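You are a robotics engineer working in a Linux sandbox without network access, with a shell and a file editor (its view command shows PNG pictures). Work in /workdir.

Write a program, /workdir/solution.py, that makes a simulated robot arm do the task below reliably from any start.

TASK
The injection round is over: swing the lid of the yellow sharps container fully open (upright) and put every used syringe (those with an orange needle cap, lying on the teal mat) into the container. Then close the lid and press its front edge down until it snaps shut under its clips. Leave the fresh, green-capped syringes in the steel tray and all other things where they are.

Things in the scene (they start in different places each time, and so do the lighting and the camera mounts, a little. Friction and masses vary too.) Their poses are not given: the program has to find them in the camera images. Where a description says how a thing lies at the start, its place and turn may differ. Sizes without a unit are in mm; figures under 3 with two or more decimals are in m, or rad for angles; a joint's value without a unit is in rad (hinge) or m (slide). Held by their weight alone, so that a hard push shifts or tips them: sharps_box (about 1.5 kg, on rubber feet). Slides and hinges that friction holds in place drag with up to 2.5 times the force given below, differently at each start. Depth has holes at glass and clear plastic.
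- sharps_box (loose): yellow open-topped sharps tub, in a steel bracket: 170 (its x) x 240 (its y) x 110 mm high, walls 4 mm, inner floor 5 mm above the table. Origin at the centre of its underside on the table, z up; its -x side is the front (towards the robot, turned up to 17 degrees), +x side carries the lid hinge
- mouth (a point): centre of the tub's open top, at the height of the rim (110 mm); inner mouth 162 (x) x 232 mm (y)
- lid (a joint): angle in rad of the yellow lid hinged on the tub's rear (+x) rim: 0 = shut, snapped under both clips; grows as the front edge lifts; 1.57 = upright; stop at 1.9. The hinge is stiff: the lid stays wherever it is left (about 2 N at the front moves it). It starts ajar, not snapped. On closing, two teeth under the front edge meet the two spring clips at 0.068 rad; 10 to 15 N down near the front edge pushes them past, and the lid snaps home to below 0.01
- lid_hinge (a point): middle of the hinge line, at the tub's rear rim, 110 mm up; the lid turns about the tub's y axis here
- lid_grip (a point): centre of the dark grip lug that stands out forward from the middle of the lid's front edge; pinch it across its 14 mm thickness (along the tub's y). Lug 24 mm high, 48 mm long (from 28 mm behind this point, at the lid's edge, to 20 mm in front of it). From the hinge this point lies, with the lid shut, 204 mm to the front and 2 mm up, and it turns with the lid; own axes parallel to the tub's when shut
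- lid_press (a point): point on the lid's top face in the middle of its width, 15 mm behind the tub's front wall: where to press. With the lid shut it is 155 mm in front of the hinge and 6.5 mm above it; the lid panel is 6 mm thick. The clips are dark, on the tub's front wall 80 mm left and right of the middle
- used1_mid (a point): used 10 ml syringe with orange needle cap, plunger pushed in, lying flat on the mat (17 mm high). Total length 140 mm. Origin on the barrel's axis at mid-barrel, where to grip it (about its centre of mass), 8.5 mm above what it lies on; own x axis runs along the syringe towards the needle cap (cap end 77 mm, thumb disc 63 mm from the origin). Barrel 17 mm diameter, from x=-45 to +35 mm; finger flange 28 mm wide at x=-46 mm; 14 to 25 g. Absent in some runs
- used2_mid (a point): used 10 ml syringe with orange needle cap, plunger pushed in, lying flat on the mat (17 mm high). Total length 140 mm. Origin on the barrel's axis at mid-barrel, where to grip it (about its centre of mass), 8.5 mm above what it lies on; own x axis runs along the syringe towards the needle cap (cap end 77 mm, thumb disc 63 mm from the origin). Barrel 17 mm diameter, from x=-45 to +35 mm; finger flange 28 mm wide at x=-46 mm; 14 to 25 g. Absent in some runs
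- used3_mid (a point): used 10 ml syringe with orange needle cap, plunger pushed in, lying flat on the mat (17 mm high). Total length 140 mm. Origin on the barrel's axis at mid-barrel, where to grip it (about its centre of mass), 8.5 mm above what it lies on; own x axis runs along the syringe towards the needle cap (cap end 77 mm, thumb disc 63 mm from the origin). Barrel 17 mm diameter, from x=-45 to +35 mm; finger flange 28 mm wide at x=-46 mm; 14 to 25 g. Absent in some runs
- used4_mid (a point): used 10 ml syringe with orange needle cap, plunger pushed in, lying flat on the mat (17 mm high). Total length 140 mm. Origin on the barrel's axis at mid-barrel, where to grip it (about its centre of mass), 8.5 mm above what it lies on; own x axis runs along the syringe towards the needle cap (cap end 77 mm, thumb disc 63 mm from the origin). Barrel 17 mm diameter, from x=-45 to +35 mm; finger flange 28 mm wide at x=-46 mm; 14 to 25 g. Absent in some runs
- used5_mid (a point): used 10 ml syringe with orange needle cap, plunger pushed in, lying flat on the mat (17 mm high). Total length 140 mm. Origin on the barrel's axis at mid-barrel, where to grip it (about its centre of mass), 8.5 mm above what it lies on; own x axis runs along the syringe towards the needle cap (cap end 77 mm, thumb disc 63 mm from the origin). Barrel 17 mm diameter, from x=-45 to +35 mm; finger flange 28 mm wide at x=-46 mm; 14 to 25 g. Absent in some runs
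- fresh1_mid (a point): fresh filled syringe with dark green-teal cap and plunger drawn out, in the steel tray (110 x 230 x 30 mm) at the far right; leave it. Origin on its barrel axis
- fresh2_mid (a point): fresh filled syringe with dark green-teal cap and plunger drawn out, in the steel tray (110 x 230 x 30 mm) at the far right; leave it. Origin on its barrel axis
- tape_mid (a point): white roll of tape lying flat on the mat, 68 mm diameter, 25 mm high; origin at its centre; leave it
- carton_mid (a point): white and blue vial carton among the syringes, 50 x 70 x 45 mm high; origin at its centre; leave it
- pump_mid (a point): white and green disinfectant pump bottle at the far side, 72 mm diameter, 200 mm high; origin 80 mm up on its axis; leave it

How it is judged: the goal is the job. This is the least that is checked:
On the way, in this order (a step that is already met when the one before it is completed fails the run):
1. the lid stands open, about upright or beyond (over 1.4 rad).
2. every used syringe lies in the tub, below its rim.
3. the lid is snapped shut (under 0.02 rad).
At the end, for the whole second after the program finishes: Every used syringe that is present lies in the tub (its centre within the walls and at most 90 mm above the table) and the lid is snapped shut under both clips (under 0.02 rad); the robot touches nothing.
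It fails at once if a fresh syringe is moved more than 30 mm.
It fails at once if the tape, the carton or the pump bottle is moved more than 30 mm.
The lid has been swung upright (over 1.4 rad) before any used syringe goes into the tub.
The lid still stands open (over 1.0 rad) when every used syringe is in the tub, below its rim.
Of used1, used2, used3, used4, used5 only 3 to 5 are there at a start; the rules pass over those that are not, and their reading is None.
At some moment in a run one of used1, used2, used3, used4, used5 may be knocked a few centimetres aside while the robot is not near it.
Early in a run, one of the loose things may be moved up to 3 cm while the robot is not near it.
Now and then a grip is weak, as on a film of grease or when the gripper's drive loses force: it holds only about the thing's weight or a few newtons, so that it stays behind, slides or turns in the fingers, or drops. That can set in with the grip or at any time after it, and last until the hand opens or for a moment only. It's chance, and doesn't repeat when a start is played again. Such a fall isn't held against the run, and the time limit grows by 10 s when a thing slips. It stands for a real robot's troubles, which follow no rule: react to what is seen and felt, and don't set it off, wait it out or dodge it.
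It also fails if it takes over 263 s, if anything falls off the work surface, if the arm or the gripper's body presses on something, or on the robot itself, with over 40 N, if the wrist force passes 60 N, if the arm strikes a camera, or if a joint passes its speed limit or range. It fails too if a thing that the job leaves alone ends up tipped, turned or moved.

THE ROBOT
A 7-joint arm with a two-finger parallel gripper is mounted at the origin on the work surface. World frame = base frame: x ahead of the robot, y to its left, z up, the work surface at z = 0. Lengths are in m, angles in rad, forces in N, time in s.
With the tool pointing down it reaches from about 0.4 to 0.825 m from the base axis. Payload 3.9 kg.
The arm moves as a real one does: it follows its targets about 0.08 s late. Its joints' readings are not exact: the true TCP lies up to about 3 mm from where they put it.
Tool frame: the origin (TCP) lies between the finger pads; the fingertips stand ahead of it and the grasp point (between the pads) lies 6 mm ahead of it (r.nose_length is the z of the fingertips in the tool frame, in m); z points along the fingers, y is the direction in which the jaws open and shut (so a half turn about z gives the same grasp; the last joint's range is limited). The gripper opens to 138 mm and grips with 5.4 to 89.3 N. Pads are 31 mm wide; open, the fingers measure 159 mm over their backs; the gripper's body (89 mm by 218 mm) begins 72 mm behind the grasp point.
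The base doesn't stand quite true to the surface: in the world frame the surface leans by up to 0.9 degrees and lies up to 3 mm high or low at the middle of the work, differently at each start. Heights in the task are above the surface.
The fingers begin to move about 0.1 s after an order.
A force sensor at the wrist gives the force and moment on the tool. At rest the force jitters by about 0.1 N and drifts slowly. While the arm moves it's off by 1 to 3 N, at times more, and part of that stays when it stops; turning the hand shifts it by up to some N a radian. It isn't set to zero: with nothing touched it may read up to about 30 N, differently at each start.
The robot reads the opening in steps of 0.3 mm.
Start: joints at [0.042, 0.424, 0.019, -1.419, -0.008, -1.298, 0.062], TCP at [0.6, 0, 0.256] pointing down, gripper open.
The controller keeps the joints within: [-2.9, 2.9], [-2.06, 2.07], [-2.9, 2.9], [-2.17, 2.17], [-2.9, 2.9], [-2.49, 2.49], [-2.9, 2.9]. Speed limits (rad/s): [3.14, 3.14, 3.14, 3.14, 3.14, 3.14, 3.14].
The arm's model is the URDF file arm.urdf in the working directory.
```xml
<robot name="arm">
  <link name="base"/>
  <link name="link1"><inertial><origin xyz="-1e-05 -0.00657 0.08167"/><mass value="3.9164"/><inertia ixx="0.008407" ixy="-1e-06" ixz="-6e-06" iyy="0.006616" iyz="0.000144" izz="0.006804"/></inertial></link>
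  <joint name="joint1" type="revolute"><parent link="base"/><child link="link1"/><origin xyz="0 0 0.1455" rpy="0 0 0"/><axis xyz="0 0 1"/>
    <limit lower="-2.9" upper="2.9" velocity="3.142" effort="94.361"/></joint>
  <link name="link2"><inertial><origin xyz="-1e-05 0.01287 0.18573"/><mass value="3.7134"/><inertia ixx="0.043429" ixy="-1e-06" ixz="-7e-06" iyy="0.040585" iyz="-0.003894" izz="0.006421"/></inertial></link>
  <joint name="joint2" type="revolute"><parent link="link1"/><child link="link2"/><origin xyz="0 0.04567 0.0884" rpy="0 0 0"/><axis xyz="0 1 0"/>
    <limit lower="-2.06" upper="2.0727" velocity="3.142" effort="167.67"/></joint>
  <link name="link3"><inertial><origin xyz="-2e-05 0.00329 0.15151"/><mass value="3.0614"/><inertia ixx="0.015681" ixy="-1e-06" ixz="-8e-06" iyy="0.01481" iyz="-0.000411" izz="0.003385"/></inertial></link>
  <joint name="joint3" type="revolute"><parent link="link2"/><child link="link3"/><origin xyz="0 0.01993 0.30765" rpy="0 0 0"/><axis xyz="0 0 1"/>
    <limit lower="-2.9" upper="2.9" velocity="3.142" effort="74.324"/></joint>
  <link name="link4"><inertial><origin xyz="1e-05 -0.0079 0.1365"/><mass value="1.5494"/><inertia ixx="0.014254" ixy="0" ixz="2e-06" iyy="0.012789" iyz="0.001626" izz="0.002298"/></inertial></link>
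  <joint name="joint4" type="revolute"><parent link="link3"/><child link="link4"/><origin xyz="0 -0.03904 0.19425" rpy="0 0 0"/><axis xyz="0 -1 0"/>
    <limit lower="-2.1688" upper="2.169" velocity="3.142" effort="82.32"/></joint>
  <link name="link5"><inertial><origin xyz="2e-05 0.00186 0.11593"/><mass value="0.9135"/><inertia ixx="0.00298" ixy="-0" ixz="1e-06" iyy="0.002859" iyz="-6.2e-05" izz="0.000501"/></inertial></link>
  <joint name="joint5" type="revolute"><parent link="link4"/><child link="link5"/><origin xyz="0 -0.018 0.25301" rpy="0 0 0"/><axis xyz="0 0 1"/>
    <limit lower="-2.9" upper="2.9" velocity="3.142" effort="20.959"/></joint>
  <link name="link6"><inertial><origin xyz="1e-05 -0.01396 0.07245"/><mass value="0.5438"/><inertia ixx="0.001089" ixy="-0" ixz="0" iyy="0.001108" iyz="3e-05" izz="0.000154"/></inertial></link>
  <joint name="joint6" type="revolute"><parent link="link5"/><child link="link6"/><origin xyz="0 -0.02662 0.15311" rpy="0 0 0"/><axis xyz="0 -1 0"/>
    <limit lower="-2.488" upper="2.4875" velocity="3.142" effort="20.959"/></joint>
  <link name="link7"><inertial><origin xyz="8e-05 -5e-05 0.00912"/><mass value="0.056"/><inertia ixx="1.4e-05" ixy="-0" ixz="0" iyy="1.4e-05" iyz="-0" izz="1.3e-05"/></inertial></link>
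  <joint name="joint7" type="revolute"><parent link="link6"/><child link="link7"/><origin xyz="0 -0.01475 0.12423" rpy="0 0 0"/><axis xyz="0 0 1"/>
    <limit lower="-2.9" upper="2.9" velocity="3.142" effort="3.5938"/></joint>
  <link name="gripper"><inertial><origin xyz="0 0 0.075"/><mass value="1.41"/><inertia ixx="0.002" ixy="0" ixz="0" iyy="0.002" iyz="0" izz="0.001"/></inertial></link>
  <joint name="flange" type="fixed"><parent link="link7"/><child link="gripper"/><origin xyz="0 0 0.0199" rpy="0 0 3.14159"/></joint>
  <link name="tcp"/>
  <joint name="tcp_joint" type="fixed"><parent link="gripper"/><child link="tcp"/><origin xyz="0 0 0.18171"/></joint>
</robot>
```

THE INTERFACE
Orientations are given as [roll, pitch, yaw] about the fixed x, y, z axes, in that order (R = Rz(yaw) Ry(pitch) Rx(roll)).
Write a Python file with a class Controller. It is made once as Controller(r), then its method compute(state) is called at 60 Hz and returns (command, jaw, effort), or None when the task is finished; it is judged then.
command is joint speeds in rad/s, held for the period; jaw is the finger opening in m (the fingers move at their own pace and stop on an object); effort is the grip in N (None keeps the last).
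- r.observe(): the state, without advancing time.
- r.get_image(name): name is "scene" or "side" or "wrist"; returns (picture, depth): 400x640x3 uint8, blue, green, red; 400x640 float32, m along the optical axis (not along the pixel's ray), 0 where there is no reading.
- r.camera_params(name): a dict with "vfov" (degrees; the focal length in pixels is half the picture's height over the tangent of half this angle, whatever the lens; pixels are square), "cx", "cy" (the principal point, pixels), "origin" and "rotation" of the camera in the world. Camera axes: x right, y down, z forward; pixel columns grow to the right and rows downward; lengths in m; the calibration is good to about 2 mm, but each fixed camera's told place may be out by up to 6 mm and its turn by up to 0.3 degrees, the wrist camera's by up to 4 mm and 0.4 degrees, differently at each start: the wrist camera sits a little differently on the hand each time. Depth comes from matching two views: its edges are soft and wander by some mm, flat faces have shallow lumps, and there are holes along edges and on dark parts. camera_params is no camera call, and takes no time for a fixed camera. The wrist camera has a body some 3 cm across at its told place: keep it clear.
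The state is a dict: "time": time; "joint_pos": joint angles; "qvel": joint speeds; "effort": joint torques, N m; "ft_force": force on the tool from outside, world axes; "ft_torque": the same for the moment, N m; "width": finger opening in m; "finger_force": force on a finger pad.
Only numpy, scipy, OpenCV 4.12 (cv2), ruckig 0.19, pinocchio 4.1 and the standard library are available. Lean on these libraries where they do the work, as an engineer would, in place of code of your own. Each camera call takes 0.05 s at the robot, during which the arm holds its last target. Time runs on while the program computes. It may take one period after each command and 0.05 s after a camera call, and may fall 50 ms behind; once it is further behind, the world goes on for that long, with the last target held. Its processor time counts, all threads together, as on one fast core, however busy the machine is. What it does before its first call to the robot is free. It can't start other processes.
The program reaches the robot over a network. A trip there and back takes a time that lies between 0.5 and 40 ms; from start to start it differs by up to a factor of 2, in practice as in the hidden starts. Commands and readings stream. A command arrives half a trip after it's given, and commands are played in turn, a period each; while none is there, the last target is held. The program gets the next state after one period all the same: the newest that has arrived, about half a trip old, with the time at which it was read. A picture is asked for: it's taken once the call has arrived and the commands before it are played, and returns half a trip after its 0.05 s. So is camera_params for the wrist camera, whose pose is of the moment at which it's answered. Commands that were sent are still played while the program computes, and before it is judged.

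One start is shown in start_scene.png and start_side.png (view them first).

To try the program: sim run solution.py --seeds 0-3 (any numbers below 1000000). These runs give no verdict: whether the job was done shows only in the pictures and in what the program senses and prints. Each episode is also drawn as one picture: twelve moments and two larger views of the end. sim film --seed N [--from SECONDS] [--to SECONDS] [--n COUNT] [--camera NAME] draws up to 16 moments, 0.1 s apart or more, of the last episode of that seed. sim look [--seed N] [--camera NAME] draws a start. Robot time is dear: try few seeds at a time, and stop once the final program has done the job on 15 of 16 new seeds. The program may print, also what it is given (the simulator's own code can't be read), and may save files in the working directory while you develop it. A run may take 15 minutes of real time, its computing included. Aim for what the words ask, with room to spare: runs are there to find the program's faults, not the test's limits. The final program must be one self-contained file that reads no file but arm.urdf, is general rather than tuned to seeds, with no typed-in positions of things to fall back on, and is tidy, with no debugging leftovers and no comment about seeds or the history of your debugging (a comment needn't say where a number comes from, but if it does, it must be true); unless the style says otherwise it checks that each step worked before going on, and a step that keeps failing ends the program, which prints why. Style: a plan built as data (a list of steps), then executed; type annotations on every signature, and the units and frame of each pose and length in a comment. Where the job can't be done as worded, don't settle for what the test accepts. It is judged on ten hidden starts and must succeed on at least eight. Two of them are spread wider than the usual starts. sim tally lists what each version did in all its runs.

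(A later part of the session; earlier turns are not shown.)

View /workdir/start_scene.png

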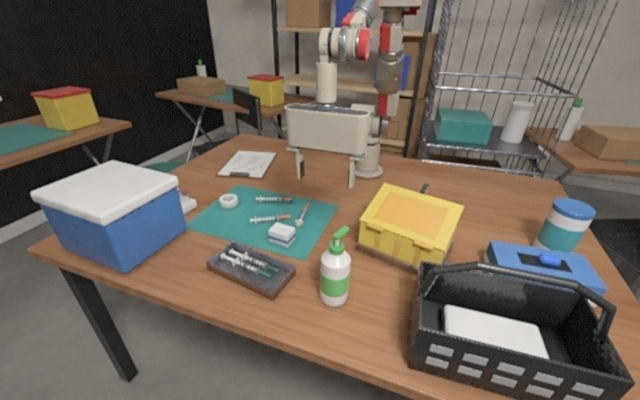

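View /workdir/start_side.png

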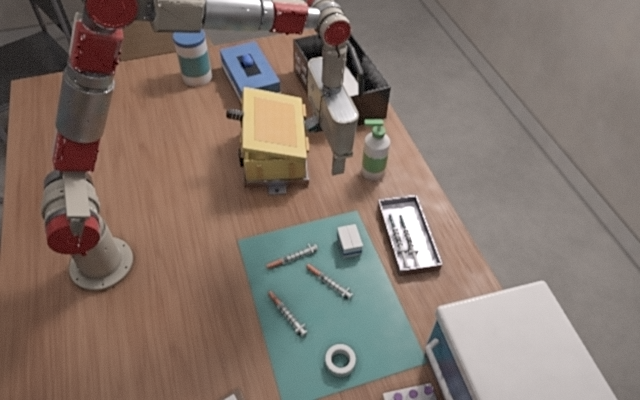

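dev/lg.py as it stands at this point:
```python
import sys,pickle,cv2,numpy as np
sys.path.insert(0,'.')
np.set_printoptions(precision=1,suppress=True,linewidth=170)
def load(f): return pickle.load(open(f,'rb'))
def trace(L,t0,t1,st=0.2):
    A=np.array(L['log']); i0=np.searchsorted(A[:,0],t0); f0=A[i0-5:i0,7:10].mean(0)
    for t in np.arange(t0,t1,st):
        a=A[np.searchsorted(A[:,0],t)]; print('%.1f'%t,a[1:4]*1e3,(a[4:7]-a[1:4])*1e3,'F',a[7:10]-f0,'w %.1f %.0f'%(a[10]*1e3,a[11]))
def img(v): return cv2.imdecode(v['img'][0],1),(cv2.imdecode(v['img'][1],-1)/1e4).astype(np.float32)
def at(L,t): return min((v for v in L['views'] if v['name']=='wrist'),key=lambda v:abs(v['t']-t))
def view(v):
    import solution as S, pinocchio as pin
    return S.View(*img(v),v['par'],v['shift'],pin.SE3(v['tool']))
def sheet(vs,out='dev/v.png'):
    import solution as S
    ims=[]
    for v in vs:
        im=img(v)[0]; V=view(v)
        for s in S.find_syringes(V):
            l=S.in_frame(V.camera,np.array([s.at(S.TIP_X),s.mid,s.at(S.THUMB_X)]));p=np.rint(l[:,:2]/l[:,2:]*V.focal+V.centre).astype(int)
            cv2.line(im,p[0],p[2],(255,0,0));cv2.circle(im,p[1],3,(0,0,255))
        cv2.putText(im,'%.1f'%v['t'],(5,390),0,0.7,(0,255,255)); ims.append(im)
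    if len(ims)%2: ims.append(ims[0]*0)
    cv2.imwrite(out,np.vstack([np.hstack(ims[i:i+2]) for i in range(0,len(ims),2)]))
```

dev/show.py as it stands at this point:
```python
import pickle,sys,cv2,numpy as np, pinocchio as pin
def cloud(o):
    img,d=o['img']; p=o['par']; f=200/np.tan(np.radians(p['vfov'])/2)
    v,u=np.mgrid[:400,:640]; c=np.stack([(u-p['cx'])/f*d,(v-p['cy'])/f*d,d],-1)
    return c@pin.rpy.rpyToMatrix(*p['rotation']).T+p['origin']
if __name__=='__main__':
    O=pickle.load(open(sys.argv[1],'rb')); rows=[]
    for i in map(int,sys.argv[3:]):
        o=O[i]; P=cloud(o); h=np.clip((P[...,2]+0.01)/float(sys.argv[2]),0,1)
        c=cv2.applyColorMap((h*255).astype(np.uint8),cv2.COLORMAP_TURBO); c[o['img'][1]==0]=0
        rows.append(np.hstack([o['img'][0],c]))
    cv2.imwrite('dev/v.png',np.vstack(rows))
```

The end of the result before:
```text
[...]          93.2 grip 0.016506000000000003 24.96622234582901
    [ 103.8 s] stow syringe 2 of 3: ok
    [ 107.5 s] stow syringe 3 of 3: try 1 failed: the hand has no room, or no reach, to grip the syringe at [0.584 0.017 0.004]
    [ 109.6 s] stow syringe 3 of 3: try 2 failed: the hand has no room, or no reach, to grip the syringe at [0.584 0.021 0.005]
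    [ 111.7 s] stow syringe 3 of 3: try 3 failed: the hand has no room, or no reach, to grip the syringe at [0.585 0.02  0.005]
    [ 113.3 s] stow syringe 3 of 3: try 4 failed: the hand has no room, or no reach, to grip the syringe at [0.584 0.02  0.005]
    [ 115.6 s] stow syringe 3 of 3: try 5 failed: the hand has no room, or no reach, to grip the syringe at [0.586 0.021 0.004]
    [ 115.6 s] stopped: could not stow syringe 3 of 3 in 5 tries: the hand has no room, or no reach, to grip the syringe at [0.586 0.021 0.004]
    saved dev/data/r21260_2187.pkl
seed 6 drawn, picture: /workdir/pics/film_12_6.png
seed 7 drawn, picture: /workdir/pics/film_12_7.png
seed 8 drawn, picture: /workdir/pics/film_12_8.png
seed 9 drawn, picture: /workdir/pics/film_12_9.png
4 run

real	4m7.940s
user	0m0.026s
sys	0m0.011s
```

```bash
cd /workdir; python - <<'E'
import sys; sys.path.insert(0,'dev')
from lg import *
L=load('dev/data/r21260_2187.pkl');M=load('dev/data/r21301_107.pkl');N=load('dev/data/r21363_1189.pkl');O=load('dev/data/r21307_2165.pkl')
sheet([at(L,107),at(L,87.5),at(M,102.7),at(M,135),at(N,175),at(O,82)])
print(at(L,107)['tub']); trace(N,83,85,.1); trace(L,58,60,.1); trace(M,106,115,.3)
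E
```

View /workdir/dev/v.png

```text
(array([[ 1. , -0.2,  0. ,  0.6],
       [ 0.2,  1. ,  0. ,  0.2],
       [-0. , -0. ,  1. , -0. ],
       [ 0. ,  0. ,  0. ,  1. ]]), np.float64(1.7483642715089958))
83.0 [ 576.9 -194.    19.9] [-0.2  0.5  0.4] F [-0.1  0.2  0.1] w 40.9 0
83.1 [ 576.9 -194.    19.9] [-0.2  0.5 -0.2] F [-0.3  0.   0.2] w 40.9 0
83.2 [ 576.9 -194.    19.9] [-0.1  0.5 -0.1] F [-0.2 -0.   0.1] w 40.9 0
83.3 [ 576.9 -194.    19.9] [-0.1  0.5 -0.1] F [-0.2  0.   0.2] w 40.9 0
83.4 [ 576.9 -194.    19.9] [-0.1  0.5 -0.1] F [-0.2 -0.   0.1] w 28.0 0
83.5 [ 576.9 -194.    19.9] [-0.1  0.5 -0.1] F [-0.3  0.1  0.2] w 16.5 25
83.6 [ 576.9 -194.    19.9] [-0.1  0.5 -0.1] F [-0.3  0.   0.2] w 16.5 25
83.7 [ 576.9 -194.    20.5] [-0.1  0.5 -0.7] F [-0.2 -0.   0. ] w 17.0 2
83.8 [ 576.9 -194.    24.7] [-0.1  0.5 -4.9] F [-0.2 -0.1  0.1] w 17.0 1
83.9 [ 576.9 -194.    34.9] [ -1.5   0.9 -14.6] F [ 0.9 -0.6 -1.3] w 17.0 1
84.0 [ 576.9 -194.    49.1] [ -7.8   2.3 -19.5] F [-2.4  0.6  0.2] w 12.1 1
84.1 [ 576.9 -194.    64.1] [ -4.4   1.2 -17.7] F [-0.1 -0.7  0.2] w 1.6 0
84.2 [ 576.9 -194.    79.1] [ -0.3  -0.1 -15. ] F [ 0.4 -0.1  0.3] w 0.5 0
84.3 [ 576.9 -194.    94.1] [ -0.6   0.1 -14.5] F [-0.3  1.2  0.2] w 0.5 0
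84.4 [ 576.9 -194.   109.1] [ -0.5   0.1 -14.4] F [-0.6  0.  -0.4] w 0.5 0
84.5 [ 576.9 -194.   124.1] [ -0.6   0.  -14.4] F [ 0.   0.6 -0.2] w 0.5 0
84.6 [ 576.9 -194.   139. ] [ -0.6   0.  -14.2] F [-0.4  0.3  0. ] w 0.5 0
84.7 [ 576.9 -194.   151.4] [ -0.6  -0.1 -11.9] F [-0.8  1.   0.4] w 0.5 0
84.8 [ 576.9 -194.   158.1] [-0.2  0.  -6.3] F [-0.4  0.3  0.3] w 0.5 0
84.9 [ 576.9 -194.   159.8] [ 0.   0.2 -1.6] F [-0.1 -0.2  0.4] w 0.5 0
58.0 [ 572.9 -247.1   19.5] [-1.2 -1.3  0.5] F [ 0.2 -0.1 -0.1] w 40.9 0
58.1 [ 572.9 -247.1   19.5] [-1.1 -1.4  0.1] F [ 0.2 -0.4 -0.1] w 40.9 0
58.2 [ 572.9 -247.1   19.5] [-1.1 -1.4  0.1] F [ 0.2 -0.5 -0.1] w 40.9 0
58.3 [ 572.9 -247.1   19.5] [-1.1 -1.4  0.1] F [ 0.2 -0.2  0. ] w 40.1 0
58.4 [ 572.9 -247.1   19.5] [-1.1 -1.4  0.1] F [ 0.2 -0.2  0.1] w 20.2 0
58.5 [ 572.9 -247.1   19.5] [-1.1 -1.5  0.1] F [ 0.2 -0.3  0.2] w 16.5 25
58.6 [ 572.9 -247.1   19.5] [-1.1 -1.4  0.1] F [ 0.1 -0.2 -0.1] w 16.5 19
58.7 [ 572.9 -247.1   20.9] [-1.1 -1.4 -1.3] F [ 0.1 -0.3  0. ] w 17.0 1
58.8 [ 572.9 -247.1   27. ] [-1.2 -1.4 -7.4] F [ 0.3 -0.3 -0.1] w 17.0 1
58.9 [ 572.9 -247.1   39. ] [ -3.5  -0.5 -17.3] F [ 0.9 -0.4 -1.6] w 17.0 1
59.0 [ 572.9 -247.1   53.7] [ -8.2   0.8 -19.5] F [-0.7  0.6 -0.6] w 7.1 0
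59.1 [ 572.9 -247.1   68.7] [ -3.9  -0.9 -16.6] F [ 0.6 -0.7  0.2] w 0.8 0
59.2 [ 572.9 -247.1   83.7] [ -0.9  -1.8 -14.3] F [ 1.4 -0.8 -0.1] w 0.5 0
59.3 [ 572.9 -247.1   98.7] [ -1.5  -1.5 -13.4] F [ 0.8 -0.  -0.1] w 0.5 0
59.4 [ 572.9 -247.1  113.7] [ -1.6  -1.4 -13.2] F [-0.2 -0.2 -0.5] w 0.5 0
59.5 [ 572.9 -247.1  128.7] [ -1.6  -1.4 -13.2] F [ 0.1 -0.4 -0.6] w 0.5 0
59.6 [ 572.9 -247.1  143.1] [ -1.7  -1.4 -12.6] F [-0.1  0.2 -0.4] w 0.5 0
59.7 [ 572.9 -247.1  153.9] [-1.5 -1.5 -9.2] F [0.  0.2 0.5] w 0.5 0
59.8 [ 572.9 -247.1  158.7] [-1.1 -1.6 -3.4] F [0.4 0.  0.8] w 0.5 0
59.9 [ 572.9 -247.1  159.5] [-1.1 -1.5 -0.3] F [ 0.1 -0.3  0.5] w 0.5 0
106.0 [450.   42.6  34.3] [ 0.1 -0.1 -0.2] F [ 0.2 -0.1  0. ] w 65.8 0
106.3 [450.   42.6  30.9] [0.9 0.2 1.8] F [0.4 0.3 0.1] w 65.8 0
106.6 [450.   42.6  24.9] [ 0.  -0.   1.5] F [ 0.4  0.3 -0.1] w 65.8 0
106.9 [450.   42.6  19.1] [ 0.  -0.   1.4] F [0.2 0.1 0.1] w 65.8 0
107.2 [450.   42.6  18.3] [ 0.  -0.  -0.2] F [0.1 0.2 0.2] w 65.8 0
107.5 [450.   42.6  18.3] [-0.2 -0.1 -0.2] F [-0.1 -0.1  0.2] w 27.5 2
107.8 [450.   42.6  18.4] [-0.2 -0.  -0.2] F [-0.   0.3  2.1] w 25.7 40
108.1 [450.   42.6  40.2] [ -4.6  -1.3 -15.9] F [ 0.2  0.8 -1. ] w 25.7 40
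108.4 [450.   42.6  85.1] [ -3.6  -2.1 -16.9] F [-0.3  0.3 -0.9] w 25.7 40
108.7 [450.   42.6 130.1] [ -3.6  -1.9 -17.2] F [0.3 0.2 0.8] w 25.7 40
109.0 [450.   42.6 157.8] [-2.7 -1.5 -6.6] F [0.4 0.2 1. ] w 25.7 40
109.3 [450.   42.6 164.1] [-1.1 -0.7 -5.9] F [ 0.3  0.2 -0.8] w 25.7 40
109.6 [450.   42.6 201.9] [  0.   -0.3 -10.7] F [ 0.1 -0.   0.4] w 25.7 40
109.9 [450.   42.6 210.2] [-0.1 -0.2 -0.4] F [ 0.2 -0.1 -0.2] w 25.7 40
110.2 [450.   42.6 244.3] [ -0.7  -0.2 -18.8] F [-0.1  0.3 -1.7] w 25.7 40
110.5 [450.   42.6 336.6] [ -0.   -0.1 -27.3] F [ 0.4 -0.3 -1.3] w 25.7 40
110.8 [450.   42.6 388.2] [ 0.3 -0.2 -5.8] F [ 0.4 -0.1  1.4] w 25.7 40
111.1 [450.8  43.6 390. ] [-1.  -1.3  0.1] F [-0.1 -0.4 -0.2] w 25.7 40
111.4 [467.6  68.4 390. ] [-10.2 -19.7   2.5] F [-0.4 -0.2 -0.3] w 25.7 40
111.7 [505.1 123.5 390. ] [-13.3 -22.5   2.4] F [-0.8  2.1  0.3] w 25.7 40
112.0 [539.8 174.5 390. ] [-11.  -10.2   2. ] F [-1.8  7.9  0.6] w 25.7 40
112.3 [551.  190.9 390. ] [-2.1  0.8  1.8] F [-0.6  6.9 -0. ] w 25.7 40
112.6 [551.1 191.1 382.6] [-0.4  0.7  8. ] F [-1.   5.9 -0.1] w 25.7 40
112.9 [551.1 191.1 311. ] [ 0.6  1.4 30.2] F [-0.7  4.8  1.8] w 25.7 40
113.2 [551.1 191.1 225.2] [ 0.4  1.7 21.9] F [-1.3  6.2 -1. ] w 25.7 40
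113.5 [551.1 191.1 207.4] [0.5 1.1 1.7] F [-1.1  5.8 -0.6] w 25.7 40
113.8 [551.1 191.1 207.4] [0.3 0.1 0.3] F [-1.2  6.1 -0.1] w 25.7 40
114.1 [551.1 191.1 207. ] [ 0.1 -0.1  0.3] F [-1.1  6.2 -0.1] w 25.7 40
114.4 [556.7 192.  181.2] [-2.1 -0.5 11.6] F [-1.1  5.9  1.1] w 25.7 40
114.7 [565.5 193.5 140.1] [-2.2 -0.6  9.2] F [-1.2  6.2 -1. ] w 25.7 40
```

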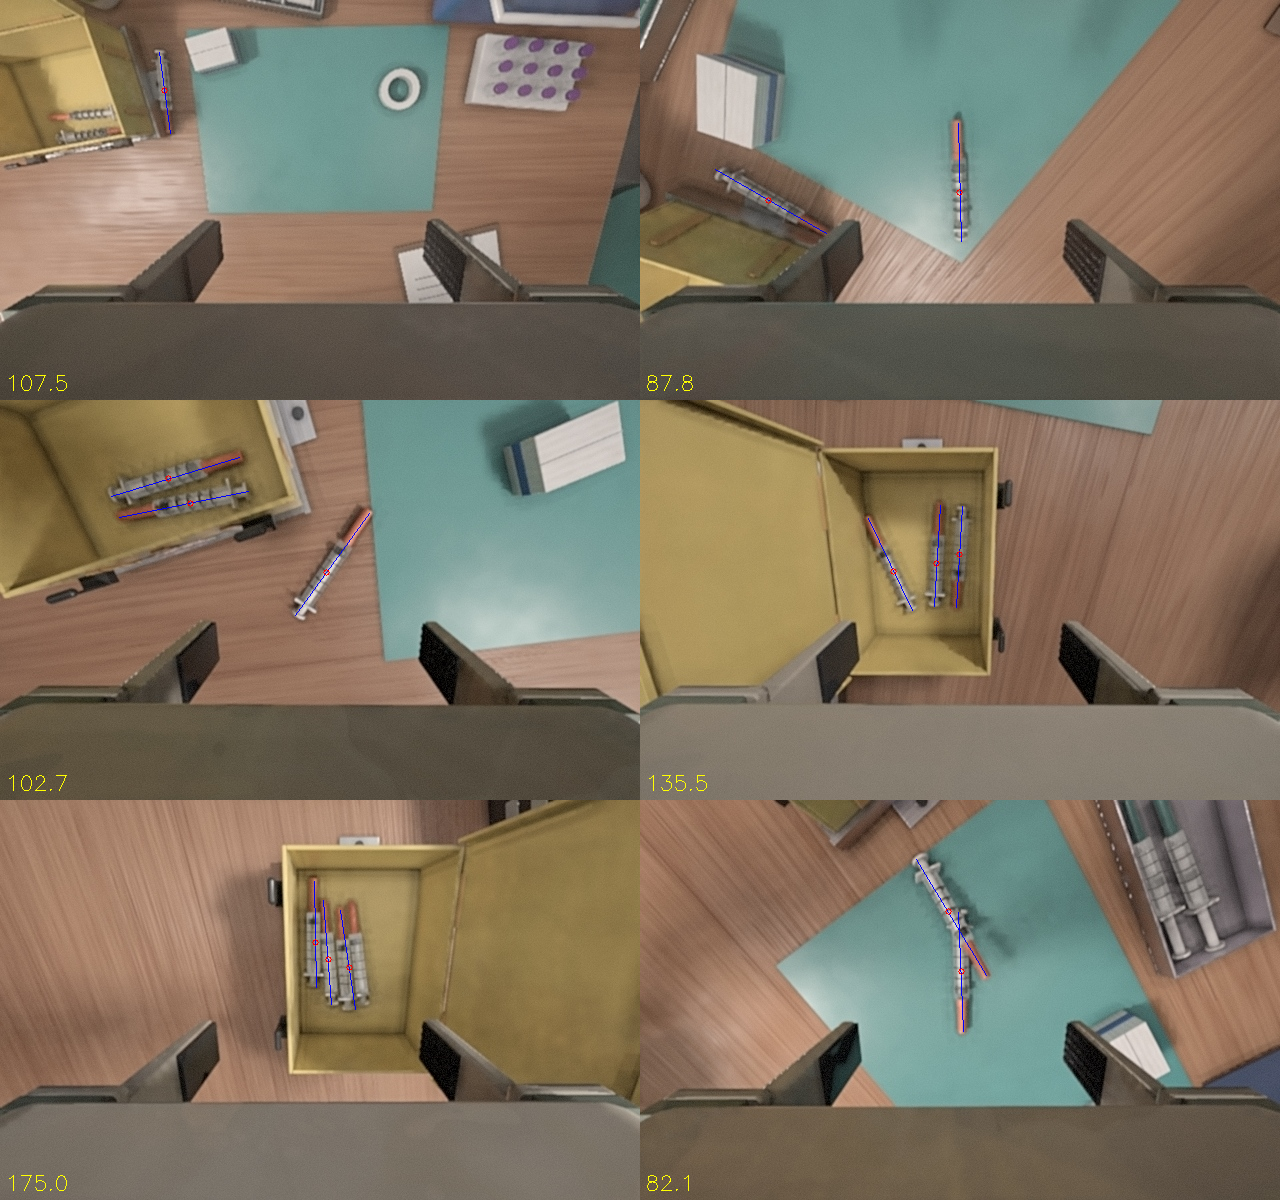

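```bash
cd /workdir; python - <<'E'
import sys; sys.path.insert(0,'dev')
from show import *
m=pin.buildModelFromUrdf('arm.urdf'); d=m.createData()
def fk(q):
    pin.framesForwardKinematics(m,d,np.array(q)); return d.oMf[m.getFrameId('tcp')].copy()
rows=[]
for f,ids in (('p1',(0,1,2)),('p1',(11,10,9))):
    O=pickle.load(open(f'dev/data/{f}.pkl','rb'))
    im=np.zeros((750,1400,3),np.uint8)
    for g in range(-250,251,10):
        c=(110,110,110) if g%50==0 else (40,40,40)
        if abs(g)<=130: cv2.line(im,(400+3*g,0),(400+3*g,750),c);cv2.line(im,(1050+3*g//1,0),(1050+3*g,750),c) if g>-80 else 0
        cv2.line(im,(0,660+3*g),(1400,660+3*g),c)
    for i,col in zip(ids,((0,255,0),(0,0,255),(255,255,0))):
        o=O[i];T=fk(o['q']); P=(cloud(o)-T.translation)@T.rotation*1000; P=P[(o['img'][1]>0)&(P[...,2]<25)&(abs(P[...,0])<110)&(abs(P[...,1])<130)]
        for x,y,z in P[::8 if i in(2,9) else 1]:
            cv2.circle(im,(int(400+3*y),int(660+3*z)),1,col,-1); cv2.circle(im,(int(1050+3*x),int(660+3*z)),1,col,-1)
    rows.append(im)
cv2.imwrite('dev/v.png',np.vstack(rows))
E
sim film --seed 9 --from 58.3 --to 58.5 --n 1 --camera scene
```

View /workdir/dev/v.png

```text
picture: /workdir/pics/part_0_9.png
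```

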